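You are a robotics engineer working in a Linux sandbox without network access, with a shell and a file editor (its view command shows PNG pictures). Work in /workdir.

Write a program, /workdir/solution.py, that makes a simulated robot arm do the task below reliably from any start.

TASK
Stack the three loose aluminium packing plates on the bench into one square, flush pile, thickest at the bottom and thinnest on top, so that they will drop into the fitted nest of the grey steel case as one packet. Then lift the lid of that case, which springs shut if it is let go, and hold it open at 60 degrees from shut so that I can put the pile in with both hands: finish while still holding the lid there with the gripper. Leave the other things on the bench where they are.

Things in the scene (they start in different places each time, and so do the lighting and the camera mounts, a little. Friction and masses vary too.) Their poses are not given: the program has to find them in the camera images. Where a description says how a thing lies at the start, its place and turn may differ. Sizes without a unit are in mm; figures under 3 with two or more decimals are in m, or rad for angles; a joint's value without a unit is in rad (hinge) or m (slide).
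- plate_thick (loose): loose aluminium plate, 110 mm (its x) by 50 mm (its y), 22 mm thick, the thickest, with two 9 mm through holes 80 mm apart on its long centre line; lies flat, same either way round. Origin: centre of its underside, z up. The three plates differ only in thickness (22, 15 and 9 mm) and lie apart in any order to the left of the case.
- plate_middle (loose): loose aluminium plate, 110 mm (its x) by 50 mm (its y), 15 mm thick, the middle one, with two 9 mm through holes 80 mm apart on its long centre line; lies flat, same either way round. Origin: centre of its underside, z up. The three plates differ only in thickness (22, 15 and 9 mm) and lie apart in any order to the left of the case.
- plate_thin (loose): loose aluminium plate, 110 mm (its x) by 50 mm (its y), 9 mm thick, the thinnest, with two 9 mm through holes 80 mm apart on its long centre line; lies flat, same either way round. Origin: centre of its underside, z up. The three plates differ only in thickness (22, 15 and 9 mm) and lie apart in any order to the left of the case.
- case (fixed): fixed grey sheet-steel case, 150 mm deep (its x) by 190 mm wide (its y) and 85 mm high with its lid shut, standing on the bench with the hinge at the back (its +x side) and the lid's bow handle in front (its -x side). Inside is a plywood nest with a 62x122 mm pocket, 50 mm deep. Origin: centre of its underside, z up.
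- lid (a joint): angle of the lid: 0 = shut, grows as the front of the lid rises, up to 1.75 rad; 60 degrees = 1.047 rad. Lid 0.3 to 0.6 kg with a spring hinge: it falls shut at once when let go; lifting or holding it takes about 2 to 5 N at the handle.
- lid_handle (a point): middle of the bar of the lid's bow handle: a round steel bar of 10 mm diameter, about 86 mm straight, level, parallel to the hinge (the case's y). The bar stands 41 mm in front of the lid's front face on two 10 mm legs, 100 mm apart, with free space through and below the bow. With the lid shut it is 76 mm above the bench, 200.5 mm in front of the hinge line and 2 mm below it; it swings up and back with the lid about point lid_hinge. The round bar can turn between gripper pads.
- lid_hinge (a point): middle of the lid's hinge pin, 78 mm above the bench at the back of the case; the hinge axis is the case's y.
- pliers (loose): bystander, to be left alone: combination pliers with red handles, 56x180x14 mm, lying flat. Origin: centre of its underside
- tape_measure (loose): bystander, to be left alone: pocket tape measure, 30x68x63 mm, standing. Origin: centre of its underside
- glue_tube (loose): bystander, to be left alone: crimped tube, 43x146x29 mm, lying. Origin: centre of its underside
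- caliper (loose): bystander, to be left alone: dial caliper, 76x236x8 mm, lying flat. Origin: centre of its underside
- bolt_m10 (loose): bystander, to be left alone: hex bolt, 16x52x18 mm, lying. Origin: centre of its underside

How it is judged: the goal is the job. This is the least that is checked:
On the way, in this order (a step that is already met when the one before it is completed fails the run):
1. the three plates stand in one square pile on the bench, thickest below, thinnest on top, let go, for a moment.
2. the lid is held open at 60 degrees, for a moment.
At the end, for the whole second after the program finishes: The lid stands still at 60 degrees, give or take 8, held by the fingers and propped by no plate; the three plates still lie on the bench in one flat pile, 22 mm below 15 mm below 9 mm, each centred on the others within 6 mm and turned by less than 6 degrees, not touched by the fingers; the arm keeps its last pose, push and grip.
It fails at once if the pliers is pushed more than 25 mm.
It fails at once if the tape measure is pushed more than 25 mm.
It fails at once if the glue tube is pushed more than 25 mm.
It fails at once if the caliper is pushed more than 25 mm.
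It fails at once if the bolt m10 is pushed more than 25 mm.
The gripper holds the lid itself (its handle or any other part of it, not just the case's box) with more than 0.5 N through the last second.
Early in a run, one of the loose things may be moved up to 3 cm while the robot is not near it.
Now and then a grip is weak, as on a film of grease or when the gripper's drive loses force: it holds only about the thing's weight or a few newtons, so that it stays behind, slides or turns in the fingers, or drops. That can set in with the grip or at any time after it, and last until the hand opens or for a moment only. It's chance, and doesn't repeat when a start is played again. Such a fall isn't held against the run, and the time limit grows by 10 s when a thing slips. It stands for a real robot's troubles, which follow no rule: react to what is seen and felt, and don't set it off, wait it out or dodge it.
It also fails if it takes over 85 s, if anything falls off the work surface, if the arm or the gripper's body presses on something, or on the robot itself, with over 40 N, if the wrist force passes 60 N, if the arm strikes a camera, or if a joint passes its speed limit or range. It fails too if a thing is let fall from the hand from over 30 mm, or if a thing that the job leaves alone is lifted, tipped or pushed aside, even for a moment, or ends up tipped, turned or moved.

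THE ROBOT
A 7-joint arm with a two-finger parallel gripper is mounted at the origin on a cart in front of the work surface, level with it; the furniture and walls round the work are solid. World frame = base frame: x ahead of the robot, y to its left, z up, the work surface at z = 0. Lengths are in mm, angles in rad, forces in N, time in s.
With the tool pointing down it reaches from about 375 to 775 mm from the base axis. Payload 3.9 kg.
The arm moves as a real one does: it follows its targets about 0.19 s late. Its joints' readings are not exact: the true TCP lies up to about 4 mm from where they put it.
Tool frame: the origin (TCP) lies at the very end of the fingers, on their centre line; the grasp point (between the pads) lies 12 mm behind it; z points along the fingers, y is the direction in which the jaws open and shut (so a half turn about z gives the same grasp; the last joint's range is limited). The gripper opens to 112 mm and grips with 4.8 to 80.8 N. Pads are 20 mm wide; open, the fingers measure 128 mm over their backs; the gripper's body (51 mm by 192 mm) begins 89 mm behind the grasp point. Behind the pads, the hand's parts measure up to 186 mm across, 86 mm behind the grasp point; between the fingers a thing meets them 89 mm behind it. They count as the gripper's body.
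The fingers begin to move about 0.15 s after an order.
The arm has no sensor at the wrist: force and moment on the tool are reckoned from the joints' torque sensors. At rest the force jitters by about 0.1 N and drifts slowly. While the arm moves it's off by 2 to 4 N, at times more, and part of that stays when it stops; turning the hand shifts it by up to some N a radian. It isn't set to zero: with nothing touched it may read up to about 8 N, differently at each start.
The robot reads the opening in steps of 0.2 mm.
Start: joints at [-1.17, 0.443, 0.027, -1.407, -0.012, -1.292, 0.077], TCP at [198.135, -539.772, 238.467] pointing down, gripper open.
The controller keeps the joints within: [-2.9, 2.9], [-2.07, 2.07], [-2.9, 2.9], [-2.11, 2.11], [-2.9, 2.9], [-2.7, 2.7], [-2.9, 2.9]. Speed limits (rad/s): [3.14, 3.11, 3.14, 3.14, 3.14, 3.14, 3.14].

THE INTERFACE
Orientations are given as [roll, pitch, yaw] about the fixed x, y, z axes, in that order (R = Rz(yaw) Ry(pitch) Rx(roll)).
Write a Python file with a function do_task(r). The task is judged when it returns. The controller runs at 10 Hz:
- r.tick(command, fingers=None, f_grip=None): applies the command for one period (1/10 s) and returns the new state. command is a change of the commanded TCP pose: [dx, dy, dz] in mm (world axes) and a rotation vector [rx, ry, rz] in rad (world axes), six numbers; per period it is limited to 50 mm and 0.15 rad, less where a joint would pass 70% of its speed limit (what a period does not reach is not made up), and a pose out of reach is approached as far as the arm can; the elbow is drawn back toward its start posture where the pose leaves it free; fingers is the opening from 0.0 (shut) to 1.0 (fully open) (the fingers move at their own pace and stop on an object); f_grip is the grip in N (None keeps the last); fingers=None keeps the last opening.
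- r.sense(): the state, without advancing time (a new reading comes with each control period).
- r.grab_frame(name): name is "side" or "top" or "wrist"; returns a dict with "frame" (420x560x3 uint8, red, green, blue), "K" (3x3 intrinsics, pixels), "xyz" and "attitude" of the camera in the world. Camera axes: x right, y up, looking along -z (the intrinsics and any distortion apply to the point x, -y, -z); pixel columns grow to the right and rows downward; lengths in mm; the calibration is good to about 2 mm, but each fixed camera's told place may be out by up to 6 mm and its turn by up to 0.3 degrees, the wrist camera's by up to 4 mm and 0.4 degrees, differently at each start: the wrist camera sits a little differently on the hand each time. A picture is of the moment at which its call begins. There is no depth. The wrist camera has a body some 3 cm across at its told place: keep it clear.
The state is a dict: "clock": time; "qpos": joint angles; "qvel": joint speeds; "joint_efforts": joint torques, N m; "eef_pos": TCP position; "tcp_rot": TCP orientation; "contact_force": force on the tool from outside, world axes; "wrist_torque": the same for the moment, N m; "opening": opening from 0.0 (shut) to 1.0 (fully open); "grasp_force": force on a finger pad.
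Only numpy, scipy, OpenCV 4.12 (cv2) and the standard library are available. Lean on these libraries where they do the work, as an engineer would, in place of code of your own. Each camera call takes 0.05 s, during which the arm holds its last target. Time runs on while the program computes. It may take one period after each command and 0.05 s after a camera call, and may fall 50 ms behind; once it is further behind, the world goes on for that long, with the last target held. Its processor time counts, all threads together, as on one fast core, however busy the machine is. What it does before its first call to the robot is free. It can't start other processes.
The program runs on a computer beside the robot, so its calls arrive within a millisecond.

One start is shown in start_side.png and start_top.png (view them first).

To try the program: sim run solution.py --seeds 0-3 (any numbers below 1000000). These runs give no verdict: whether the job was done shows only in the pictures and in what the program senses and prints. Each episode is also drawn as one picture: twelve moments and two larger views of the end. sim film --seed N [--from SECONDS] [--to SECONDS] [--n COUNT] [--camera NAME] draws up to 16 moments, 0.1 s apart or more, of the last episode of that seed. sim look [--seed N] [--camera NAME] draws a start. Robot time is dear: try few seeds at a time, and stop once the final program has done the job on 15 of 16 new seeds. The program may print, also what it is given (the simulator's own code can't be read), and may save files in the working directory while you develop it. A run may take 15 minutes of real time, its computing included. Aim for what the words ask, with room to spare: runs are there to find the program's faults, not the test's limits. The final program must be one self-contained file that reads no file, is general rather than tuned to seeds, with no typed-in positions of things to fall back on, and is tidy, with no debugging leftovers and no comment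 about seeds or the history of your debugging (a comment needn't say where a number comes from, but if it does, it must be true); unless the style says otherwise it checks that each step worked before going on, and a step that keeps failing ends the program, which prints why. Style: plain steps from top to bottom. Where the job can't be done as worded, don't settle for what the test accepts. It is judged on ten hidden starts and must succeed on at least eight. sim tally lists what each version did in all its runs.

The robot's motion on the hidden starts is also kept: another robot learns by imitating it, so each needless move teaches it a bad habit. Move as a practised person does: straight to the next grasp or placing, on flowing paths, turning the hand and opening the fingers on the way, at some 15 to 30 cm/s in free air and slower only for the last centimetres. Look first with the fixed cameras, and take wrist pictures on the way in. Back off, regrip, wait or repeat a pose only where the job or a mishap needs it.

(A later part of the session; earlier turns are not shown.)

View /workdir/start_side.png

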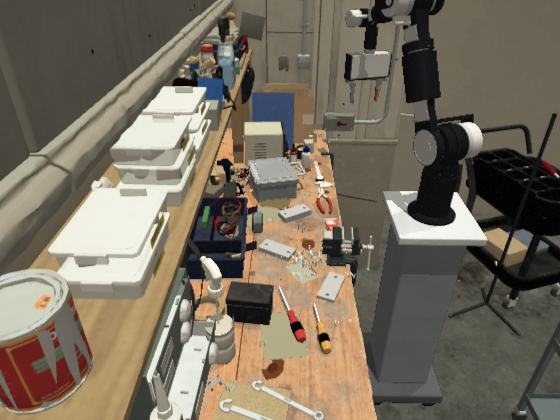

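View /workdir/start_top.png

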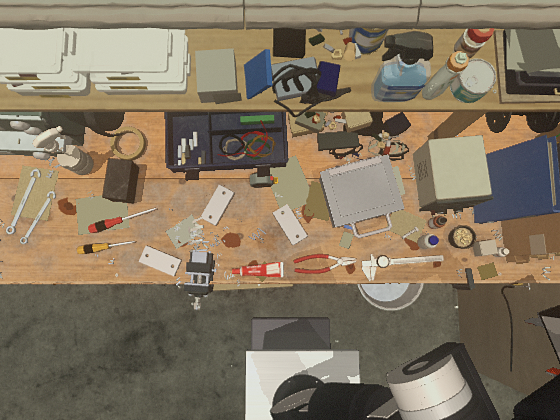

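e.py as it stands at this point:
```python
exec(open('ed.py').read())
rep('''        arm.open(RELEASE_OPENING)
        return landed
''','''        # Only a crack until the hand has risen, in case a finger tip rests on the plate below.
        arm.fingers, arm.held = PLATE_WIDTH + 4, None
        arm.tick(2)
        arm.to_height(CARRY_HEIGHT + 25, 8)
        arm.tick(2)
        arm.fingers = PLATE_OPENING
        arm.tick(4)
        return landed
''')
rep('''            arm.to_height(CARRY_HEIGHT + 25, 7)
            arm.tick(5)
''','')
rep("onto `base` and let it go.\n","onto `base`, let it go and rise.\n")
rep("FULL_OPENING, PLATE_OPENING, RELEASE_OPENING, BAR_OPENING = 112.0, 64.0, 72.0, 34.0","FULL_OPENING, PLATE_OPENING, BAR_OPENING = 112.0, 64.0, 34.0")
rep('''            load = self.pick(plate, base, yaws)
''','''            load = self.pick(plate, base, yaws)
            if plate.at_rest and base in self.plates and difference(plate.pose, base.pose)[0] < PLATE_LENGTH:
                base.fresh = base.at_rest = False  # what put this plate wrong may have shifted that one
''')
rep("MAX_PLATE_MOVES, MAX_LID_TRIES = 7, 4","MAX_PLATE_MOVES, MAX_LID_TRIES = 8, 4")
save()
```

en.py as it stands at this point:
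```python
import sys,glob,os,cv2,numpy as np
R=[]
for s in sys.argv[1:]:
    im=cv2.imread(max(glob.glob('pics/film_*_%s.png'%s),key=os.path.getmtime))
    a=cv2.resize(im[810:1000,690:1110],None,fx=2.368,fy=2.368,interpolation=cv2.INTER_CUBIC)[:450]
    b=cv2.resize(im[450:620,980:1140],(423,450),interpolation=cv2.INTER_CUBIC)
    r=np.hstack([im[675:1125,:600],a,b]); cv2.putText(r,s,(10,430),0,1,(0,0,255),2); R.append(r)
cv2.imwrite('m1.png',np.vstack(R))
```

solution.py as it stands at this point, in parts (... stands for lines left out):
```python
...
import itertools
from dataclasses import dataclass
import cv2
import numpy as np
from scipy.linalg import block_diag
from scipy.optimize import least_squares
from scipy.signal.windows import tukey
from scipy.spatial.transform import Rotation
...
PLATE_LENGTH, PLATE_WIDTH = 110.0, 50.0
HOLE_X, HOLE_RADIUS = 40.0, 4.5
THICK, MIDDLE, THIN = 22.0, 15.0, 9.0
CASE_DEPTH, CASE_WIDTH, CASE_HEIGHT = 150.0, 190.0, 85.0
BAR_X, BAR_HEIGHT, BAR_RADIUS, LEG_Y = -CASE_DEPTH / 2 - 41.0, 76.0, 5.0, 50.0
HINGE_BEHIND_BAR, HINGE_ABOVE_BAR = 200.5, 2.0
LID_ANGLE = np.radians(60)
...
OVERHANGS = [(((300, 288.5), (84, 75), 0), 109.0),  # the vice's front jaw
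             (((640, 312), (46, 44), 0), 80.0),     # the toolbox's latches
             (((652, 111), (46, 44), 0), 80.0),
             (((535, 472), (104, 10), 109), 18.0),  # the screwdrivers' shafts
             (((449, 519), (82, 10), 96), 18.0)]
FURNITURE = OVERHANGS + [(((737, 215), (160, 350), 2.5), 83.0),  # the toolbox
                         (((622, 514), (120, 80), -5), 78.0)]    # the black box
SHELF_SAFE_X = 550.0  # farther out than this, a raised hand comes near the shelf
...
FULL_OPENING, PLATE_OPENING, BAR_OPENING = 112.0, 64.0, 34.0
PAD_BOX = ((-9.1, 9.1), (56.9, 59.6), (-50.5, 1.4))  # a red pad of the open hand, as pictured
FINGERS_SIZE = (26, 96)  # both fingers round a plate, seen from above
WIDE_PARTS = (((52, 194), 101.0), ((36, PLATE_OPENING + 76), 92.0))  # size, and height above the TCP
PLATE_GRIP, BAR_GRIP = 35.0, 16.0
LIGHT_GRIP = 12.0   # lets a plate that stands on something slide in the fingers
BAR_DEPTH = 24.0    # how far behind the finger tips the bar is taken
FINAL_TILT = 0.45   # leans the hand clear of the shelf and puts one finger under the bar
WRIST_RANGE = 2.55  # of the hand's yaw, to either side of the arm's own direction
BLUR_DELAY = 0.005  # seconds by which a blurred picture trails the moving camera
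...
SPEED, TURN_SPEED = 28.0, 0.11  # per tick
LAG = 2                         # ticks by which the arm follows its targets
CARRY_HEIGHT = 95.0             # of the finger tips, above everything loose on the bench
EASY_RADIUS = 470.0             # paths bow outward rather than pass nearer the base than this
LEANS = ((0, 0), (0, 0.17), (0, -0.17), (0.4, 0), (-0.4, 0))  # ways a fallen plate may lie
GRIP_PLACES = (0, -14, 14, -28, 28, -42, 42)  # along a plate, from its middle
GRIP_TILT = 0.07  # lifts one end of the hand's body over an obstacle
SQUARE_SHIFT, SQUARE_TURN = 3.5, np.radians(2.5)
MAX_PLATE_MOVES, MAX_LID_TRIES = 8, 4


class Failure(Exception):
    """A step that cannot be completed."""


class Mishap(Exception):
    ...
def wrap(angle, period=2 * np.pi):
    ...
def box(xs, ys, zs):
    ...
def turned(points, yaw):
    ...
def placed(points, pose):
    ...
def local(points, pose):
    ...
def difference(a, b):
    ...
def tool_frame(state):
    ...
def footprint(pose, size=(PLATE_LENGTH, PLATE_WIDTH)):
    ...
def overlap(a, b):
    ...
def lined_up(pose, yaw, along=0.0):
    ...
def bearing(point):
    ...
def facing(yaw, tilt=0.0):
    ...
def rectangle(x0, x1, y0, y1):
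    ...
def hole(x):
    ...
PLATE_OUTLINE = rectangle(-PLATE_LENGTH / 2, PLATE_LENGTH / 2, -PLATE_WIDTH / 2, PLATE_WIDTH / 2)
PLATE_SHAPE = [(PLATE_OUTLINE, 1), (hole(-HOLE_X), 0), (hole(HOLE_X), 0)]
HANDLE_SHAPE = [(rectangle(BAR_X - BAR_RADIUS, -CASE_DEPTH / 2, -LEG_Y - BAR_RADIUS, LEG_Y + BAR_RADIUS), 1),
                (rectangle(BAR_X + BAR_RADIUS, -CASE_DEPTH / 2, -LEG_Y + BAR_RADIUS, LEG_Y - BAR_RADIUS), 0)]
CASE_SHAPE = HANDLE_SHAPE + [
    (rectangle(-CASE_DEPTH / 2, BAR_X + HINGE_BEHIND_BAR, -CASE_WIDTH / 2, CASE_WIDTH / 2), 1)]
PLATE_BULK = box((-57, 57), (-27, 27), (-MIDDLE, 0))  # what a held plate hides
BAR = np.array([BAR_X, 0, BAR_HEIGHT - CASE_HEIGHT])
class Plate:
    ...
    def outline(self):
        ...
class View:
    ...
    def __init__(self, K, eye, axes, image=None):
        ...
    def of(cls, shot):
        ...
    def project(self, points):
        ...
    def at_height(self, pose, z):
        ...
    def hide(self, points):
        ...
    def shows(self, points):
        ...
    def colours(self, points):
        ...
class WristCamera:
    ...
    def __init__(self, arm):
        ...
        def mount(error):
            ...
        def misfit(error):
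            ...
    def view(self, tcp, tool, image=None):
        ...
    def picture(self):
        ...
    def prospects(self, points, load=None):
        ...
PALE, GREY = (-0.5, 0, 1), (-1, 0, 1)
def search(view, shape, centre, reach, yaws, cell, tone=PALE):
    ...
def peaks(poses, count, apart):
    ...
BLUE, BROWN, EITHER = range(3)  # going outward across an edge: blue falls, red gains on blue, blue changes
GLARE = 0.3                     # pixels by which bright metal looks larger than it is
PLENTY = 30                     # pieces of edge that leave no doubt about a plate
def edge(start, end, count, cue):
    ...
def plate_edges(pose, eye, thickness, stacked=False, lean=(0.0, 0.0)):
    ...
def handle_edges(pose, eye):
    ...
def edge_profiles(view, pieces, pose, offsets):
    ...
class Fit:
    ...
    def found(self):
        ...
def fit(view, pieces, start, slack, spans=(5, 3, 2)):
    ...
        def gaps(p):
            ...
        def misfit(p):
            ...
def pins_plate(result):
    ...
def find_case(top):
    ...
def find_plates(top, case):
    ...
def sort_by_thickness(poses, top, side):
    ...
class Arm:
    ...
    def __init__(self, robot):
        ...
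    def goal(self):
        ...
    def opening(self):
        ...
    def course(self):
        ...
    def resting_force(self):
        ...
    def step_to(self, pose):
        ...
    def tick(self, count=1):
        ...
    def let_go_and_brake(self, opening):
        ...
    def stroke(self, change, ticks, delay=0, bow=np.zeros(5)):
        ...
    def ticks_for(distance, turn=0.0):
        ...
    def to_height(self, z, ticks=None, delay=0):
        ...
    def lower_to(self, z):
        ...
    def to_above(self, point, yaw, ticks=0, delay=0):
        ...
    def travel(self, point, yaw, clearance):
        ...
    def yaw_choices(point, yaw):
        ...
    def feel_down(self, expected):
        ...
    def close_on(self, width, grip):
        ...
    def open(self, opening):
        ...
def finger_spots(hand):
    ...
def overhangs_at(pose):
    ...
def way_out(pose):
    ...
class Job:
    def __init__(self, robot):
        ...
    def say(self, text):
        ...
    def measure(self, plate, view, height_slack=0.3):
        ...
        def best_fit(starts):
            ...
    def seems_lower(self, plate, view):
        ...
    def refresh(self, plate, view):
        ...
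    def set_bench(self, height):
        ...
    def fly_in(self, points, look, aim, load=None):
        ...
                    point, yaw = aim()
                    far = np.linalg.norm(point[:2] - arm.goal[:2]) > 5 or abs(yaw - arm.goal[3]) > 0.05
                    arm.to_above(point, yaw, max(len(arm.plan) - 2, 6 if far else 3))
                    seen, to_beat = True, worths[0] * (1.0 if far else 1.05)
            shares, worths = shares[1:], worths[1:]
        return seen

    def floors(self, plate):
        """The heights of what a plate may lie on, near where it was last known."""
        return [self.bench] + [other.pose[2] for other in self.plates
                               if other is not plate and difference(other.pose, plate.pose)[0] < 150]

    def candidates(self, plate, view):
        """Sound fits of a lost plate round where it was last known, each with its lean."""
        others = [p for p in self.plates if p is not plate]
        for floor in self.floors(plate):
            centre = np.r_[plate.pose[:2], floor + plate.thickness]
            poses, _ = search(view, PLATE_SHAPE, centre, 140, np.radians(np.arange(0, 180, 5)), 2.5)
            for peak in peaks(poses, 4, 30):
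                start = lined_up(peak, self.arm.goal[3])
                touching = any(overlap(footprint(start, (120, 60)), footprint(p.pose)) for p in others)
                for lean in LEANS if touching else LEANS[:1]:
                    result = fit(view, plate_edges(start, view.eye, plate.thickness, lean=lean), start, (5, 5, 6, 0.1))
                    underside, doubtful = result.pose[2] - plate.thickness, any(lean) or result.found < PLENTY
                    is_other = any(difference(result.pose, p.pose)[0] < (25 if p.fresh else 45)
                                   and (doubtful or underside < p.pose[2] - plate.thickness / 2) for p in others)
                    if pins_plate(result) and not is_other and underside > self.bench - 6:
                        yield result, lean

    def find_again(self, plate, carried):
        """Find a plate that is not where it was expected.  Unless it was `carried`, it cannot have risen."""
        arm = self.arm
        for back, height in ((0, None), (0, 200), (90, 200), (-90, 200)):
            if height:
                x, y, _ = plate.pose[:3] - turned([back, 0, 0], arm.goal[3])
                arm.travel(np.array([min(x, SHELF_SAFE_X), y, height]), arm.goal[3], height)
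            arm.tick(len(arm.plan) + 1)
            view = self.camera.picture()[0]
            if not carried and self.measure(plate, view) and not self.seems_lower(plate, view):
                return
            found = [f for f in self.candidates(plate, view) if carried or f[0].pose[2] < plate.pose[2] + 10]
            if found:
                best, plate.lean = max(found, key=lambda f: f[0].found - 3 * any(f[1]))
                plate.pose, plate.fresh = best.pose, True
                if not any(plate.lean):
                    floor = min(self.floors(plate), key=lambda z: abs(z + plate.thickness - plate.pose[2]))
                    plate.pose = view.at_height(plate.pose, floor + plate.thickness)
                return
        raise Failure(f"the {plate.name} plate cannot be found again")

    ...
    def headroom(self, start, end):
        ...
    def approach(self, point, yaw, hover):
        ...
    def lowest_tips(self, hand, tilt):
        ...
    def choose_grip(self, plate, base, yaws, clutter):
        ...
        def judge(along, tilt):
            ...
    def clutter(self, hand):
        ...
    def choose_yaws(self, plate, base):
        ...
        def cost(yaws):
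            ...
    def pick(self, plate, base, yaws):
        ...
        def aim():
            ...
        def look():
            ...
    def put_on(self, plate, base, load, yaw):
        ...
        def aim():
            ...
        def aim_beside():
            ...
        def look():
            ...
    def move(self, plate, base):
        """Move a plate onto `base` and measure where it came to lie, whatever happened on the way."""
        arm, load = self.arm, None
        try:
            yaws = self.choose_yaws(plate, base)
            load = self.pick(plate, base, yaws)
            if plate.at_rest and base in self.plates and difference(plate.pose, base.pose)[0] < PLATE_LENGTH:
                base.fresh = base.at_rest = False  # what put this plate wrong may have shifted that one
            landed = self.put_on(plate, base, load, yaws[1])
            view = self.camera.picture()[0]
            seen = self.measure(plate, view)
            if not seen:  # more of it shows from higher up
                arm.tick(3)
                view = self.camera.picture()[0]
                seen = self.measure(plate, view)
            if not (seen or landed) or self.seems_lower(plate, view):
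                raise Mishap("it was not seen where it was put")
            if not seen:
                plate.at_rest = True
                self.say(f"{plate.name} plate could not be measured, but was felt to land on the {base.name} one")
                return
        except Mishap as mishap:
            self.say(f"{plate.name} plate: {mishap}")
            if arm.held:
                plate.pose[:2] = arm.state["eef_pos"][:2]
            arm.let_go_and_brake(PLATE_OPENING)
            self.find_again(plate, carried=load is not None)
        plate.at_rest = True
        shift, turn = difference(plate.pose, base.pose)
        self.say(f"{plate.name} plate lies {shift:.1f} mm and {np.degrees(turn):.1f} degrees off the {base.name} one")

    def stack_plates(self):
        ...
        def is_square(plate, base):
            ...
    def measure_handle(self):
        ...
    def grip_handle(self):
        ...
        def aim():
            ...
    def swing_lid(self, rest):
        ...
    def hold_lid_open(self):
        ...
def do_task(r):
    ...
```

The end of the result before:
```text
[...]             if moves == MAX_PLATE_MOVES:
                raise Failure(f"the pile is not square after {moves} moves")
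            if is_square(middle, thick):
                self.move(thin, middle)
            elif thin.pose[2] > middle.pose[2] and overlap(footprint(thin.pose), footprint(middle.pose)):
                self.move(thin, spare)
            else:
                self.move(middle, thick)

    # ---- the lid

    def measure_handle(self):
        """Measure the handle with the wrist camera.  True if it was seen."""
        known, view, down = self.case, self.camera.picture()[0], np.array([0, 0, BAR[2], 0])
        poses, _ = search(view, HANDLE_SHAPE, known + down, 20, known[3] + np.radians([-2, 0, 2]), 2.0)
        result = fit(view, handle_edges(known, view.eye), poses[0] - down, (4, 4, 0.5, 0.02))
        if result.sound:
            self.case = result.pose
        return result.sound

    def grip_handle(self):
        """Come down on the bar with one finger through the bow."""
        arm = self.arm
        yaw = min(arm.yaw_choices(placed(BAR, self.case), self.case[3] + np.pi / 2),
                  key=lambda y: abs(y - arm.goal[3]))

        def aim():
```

```bash
cd /workdir && cat > e.py <<'E'
exec(open('ed.py').read())
rep('''    def floors(self, plate):
        """The heights of what a plate may lie on, near where it was last known."""
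        return [self.bench] + [other.pose[2] for other in self.plates
                               if other is not plate and difference(other.pose, plate.pose)[0] < 150]

    def candidates(self, plate, view):
        """Sound fits of a lost plate round where it was last known, each with its lean."""''','''    def floors(self, plate, near):
        """The heights of what a plate may lie on near this point."""
        return [self.bench] + [other.pose[2] for other in self.plates
                               if other is not plate and np.linalg.norm(other.pose[:2] - near[:2]) < 150]

    def candidates(self, plate, near, view):
        """Sound fits of a lost plate round this point, each with its lean."""''')
rep('''        for floor in self.floors(plate):
            centre = np.r_[plate.pose[:2], floor''','''        for floor in self.floors(plate, near):
            centre = np.r_[near[:2], floor''')
rep('''    def find_again(self, plate, carried):
        """Find a plate that is not where it was expected.  Unless it was `carried`, it cannot have risen."""''',
'''    def find_again(self, plate, near, carried):
        """Find a plate that was lost near this point.  Unless it was `carried`, it cannot have risen."""''')
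rep("x, y, _ = plate.pose[:3] - turned([back","x, y, _ = near - turned([back")
rep('''            if not carried and self.measure(plate, view) and not self.seems_lower(plate, view):
                return
            found = [f for f in self.candidates(plate, view) if''','''            found = [f for f in self.candidates(plate, near, view) if''')
rep("min(self.floors(plate), key","min(self.floors(plate, near), key")
rep('''                return
        raise Failure(f"the {plate.name} plate cannot be found again")''','''                return
            if self.measure(plate, view) and not self.seems_lower(plate, view):  # still where it lay
                return
        raise Failure(f"the {plate.name} plate cannot be found again")''')
rep('''            if arm.held:
                plate.pose[:2] = arm.state["eef_pos"][:2]
''','''            near = arm.state["eef_pos"] if arm.held else plate.pose[:3]
''')
rep("self.find_again(plate, carried=","self.find_again(plate, near, carried=")
rep('''            if not seen:
                plate.at_rest = True
                self.say(f"{plate.name} plate could not be measured, but was felt to land on the {base.name} one")
                return
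''','')
rep('''            self.find_again(plate, near, carried=load is not None)
        plate.at_rest = True
        shift, turn = difference(plate.pose, base.pose)
        self.say(f"{plate.name} plate lies {shift:.1f} mm and {np.degrees(turn):.1f} degrees off the {base.name} one")
''','''            self.find_again(plate, near, carried=load is not None)
            seen = True
        plate.at_rest = True
        shift, turn = difference(plate.pose, base.pose)
        how = f"lies {shift:.1f} mm and {np.degrees(turn):.1f} degrees off" if seen else "was felt, not seen, to lie on"
        self.say(f"{plate.name} plate {how} the {base.name} one")
''')
rep('''SQUARE_SHIFT, SQUARE_TURN = 3.5, np.radians(2.5)
''','''SQUARE_SHIFT, SQUARE_TURN = 3.5, np.radians(2.5)  # a plate farther off than this is placed again
''')
save()
E
python e.py; awk 'length>120{print FNR": "length}' solution.py
cat > inj3.py <<'E'

_step=Arm.step_to; _k=[0]
def step_to(self,pose):
    if self.held==50 and self.grip>30 and _k[0]<2 and self.state['clock']>(0,14)[_k[0]] and pose[2]<30:
        _k[0]+=1; self.fingers=56; _step(self,self.pose); _step(self,self.pose)
        for i in range(3): _step(self,self.pose+[0,0,10,0,0]); self.plan=self.plan[1:]
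        raise Mishap('injected: stayed behind')
    _step(self,pose)
Arm.step_to=step_to
E
cat solution.py inj3.py hook.py > dev2.py; sim run dev2.py --seeds 105
```

```text
seed 105: ran (31.67 s, 0.97 s of it while the program computed)
  peaks (forces smoothed over 0.04 s; joint_speed as a share of its limit): {'wrist_N': 22.6, 'joint_speed': 0.34}
  printed:
      5.9 s: middle plate: injected: stayed behind
      6.3 s: middle plate lies 358.2 mm and 40.8 degrees off the thick one
     12.8 s: middle plate lies 0.4 mm and 0.6 degrees off the thick one
     16.6 s: thin plate: injected: stayed behind
     17.1 s: thin plate lies 112.9 mm and 69.8 degrees off the middle one
     23.2 s: thin plate lies 1.0 mm and 0.6 degrees off the middle one
     30.3 s: the pile is made and the lid is held open
    data/r_108395.pkl
seed 105 drawn, picture: /workdir/pics/film_104_105.png
1 run
```

```bash
cd /workdir && md5sum solution.py; sim run solution.py --seeds 130-133 | grep -v drawn; python en.py 130 131 132 133
```

View /workdir/m1.png

```text
91e647ea00a4893c3ea3ed35c8c2a98f  solution.py
seed 130: ran (23.55 s, 0.2 s of it while the program computed)
  peaks (forces smoothed over 0.04 s; joint_speed as a share of its limit): {'wrist_N': 24.2, 'joint_speed': 0.38}
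  printed:
      9.1 s: middle plate lies 1.5 mm and 0.6 degrees off the thick one
     16.1 s: thin plate lies 1.3 mm and 0.3 degrees off the middle one
     22.2 s: the pile is made and the lid is held open
seed 131: ran (23.99 s, 0.29 s of it while the program computed)
  peaks (forces smoothed over 0.04 s; joint_speed as a share of its limit): {'wrist_N': 18.54, 'joint_speed': 0.25}
  printed:
      9.3 s: middle plate lies 1.8 mm and 0.2 degrees off the thick one
     16.9 s: thin plate lies 2.3 mm and 0.1 degrees off the middle one
     22.7 s: the pile is made and the lid is held open
seed 132: ran (31.71 s, 0.31 s of it while the program computed)
  peaks (forces smoothed over 0.04 s; joint_speed as a share of its limit): {'wrist_N': 32.04, 'joint_speed': 0.43}
  printed:
     10.1 s: middle plate lies 7.3 mm and 0.1 degrees off the thick one
     16.6 s: middle plate lies 2.4 mm and 0.3 degrees off the thick one
     24.0 s: thin plate lies 1.4 mm and 0.2 degrees off the middle one
     30.4 s: the pile is made and the lid is held open
seed 133: ran (27.67 s, 0.72 s of it while the program computed)
  peaks (forces smoothed over 0.04 s; joint_speed as a share of its limit): {'wrist_N': 21.25, 'joint_speed': 0.29}
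  printed:
      8.8 s: middle plate lies 3.0 mm and 0.5 degrees off the thick one
     12.5 s: thin plate: it slipped from the fingers
     12.9 s: thin plate lies 136.4 mm and 78.6 degrees off the middle one
     19.7 s: thin plate lies 0.8 mm and 0.2 degrees off the middle one
     26.4 s: the pile is made and the lid is held open
4 run
```

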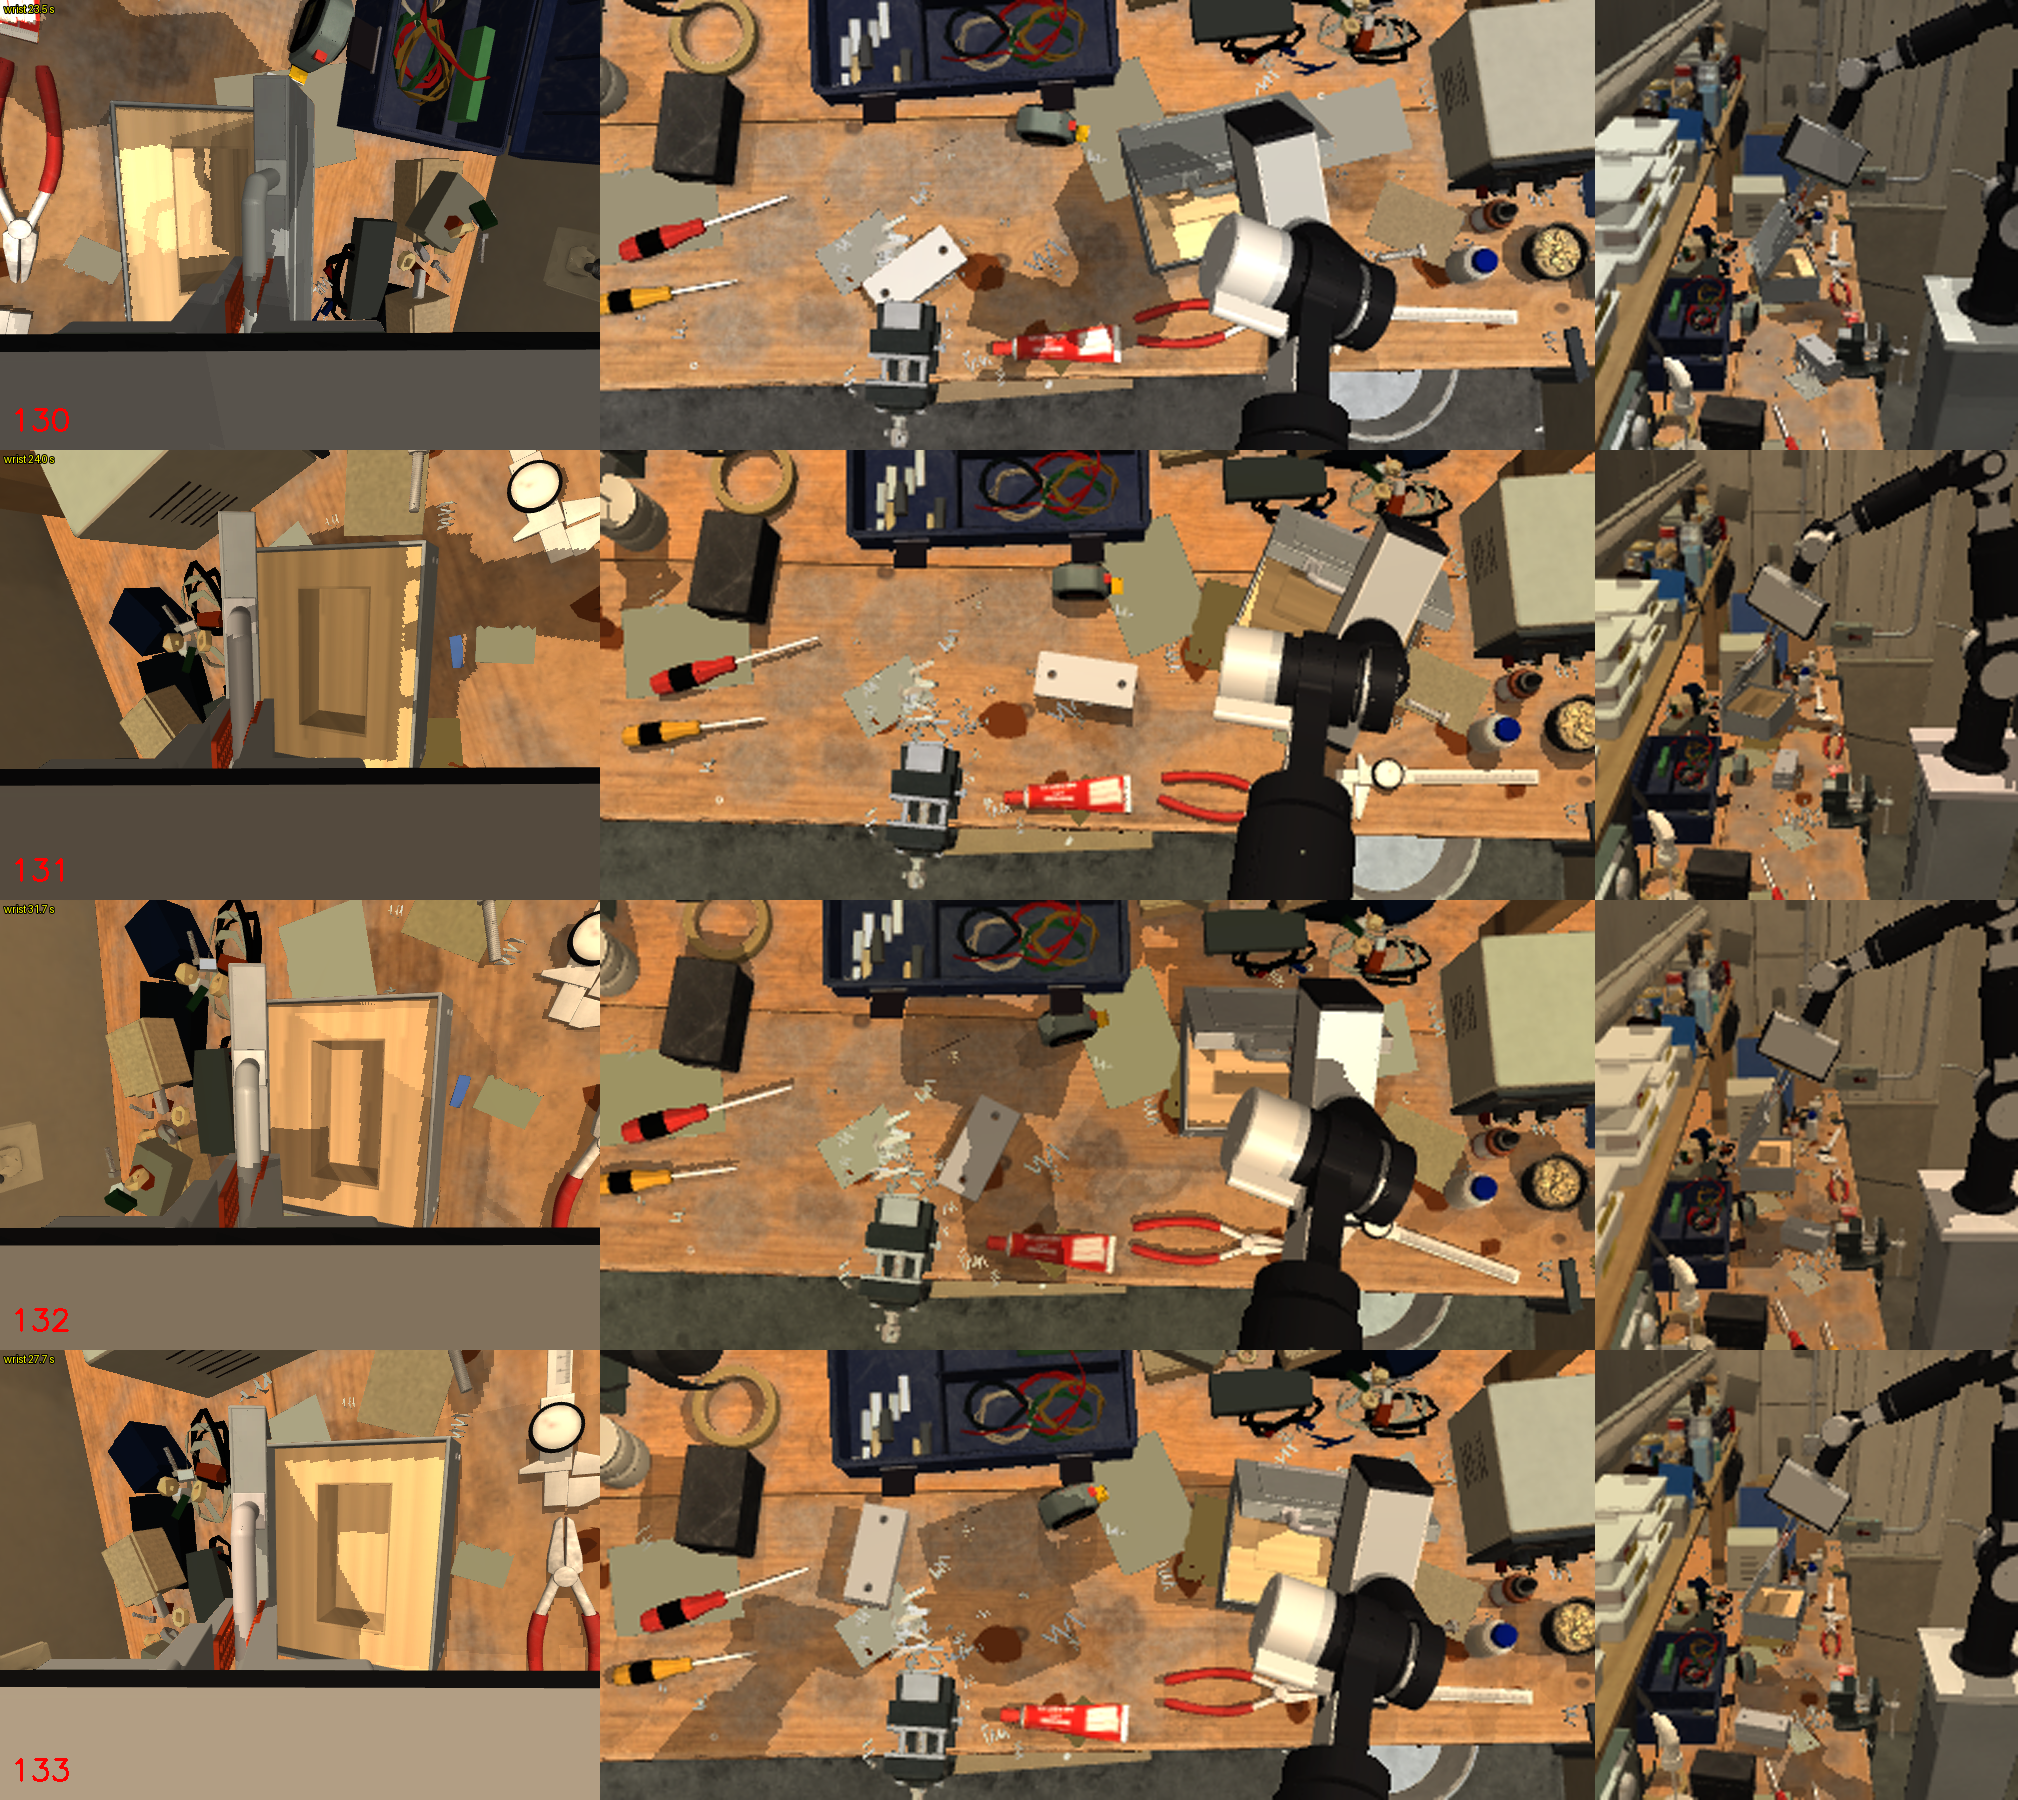

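```bash
cd /workdir && cat > zz.py <<'E'
import subprocess,cv2,sys,numpy as np
T=[]
for spec in sys.argv[1:]:
    s,a,b=spec.split(',')
    o=subprocess.run(f'sim film --seed {s} --from {a} --to {b} --n 2 --camera wrist',shell=True,capture_output=True,text=True).stdout.split()[-1]
    im=cv2.imread(o)
    for k in (0,1):
        c=cv2.resize(im[100:330,150+600*k:390+600*k],None,fx=2,fy=2,interpolation=cv2.INTER_CUBIC); cv2.putText(c,s+' '+(a,b)[k],(5,25),0,.8,(0,255,255),2); T.append(c)
while len(T)%4: T+=[T[0]*0]
cv2.imwrite('m2.png',np.vstack([np.hstack(T[i:i+4]) for i in range(0,len(T),4)]))
E
python zz.py 132,7.2,8.6 132,9.4,10.1 132,15.8,16.6 132,23.2,24 133,7.9,8.3 133,8.6,8.9 131,16.0,16.4 131,16.7,17
```

View /workdir/m2.png

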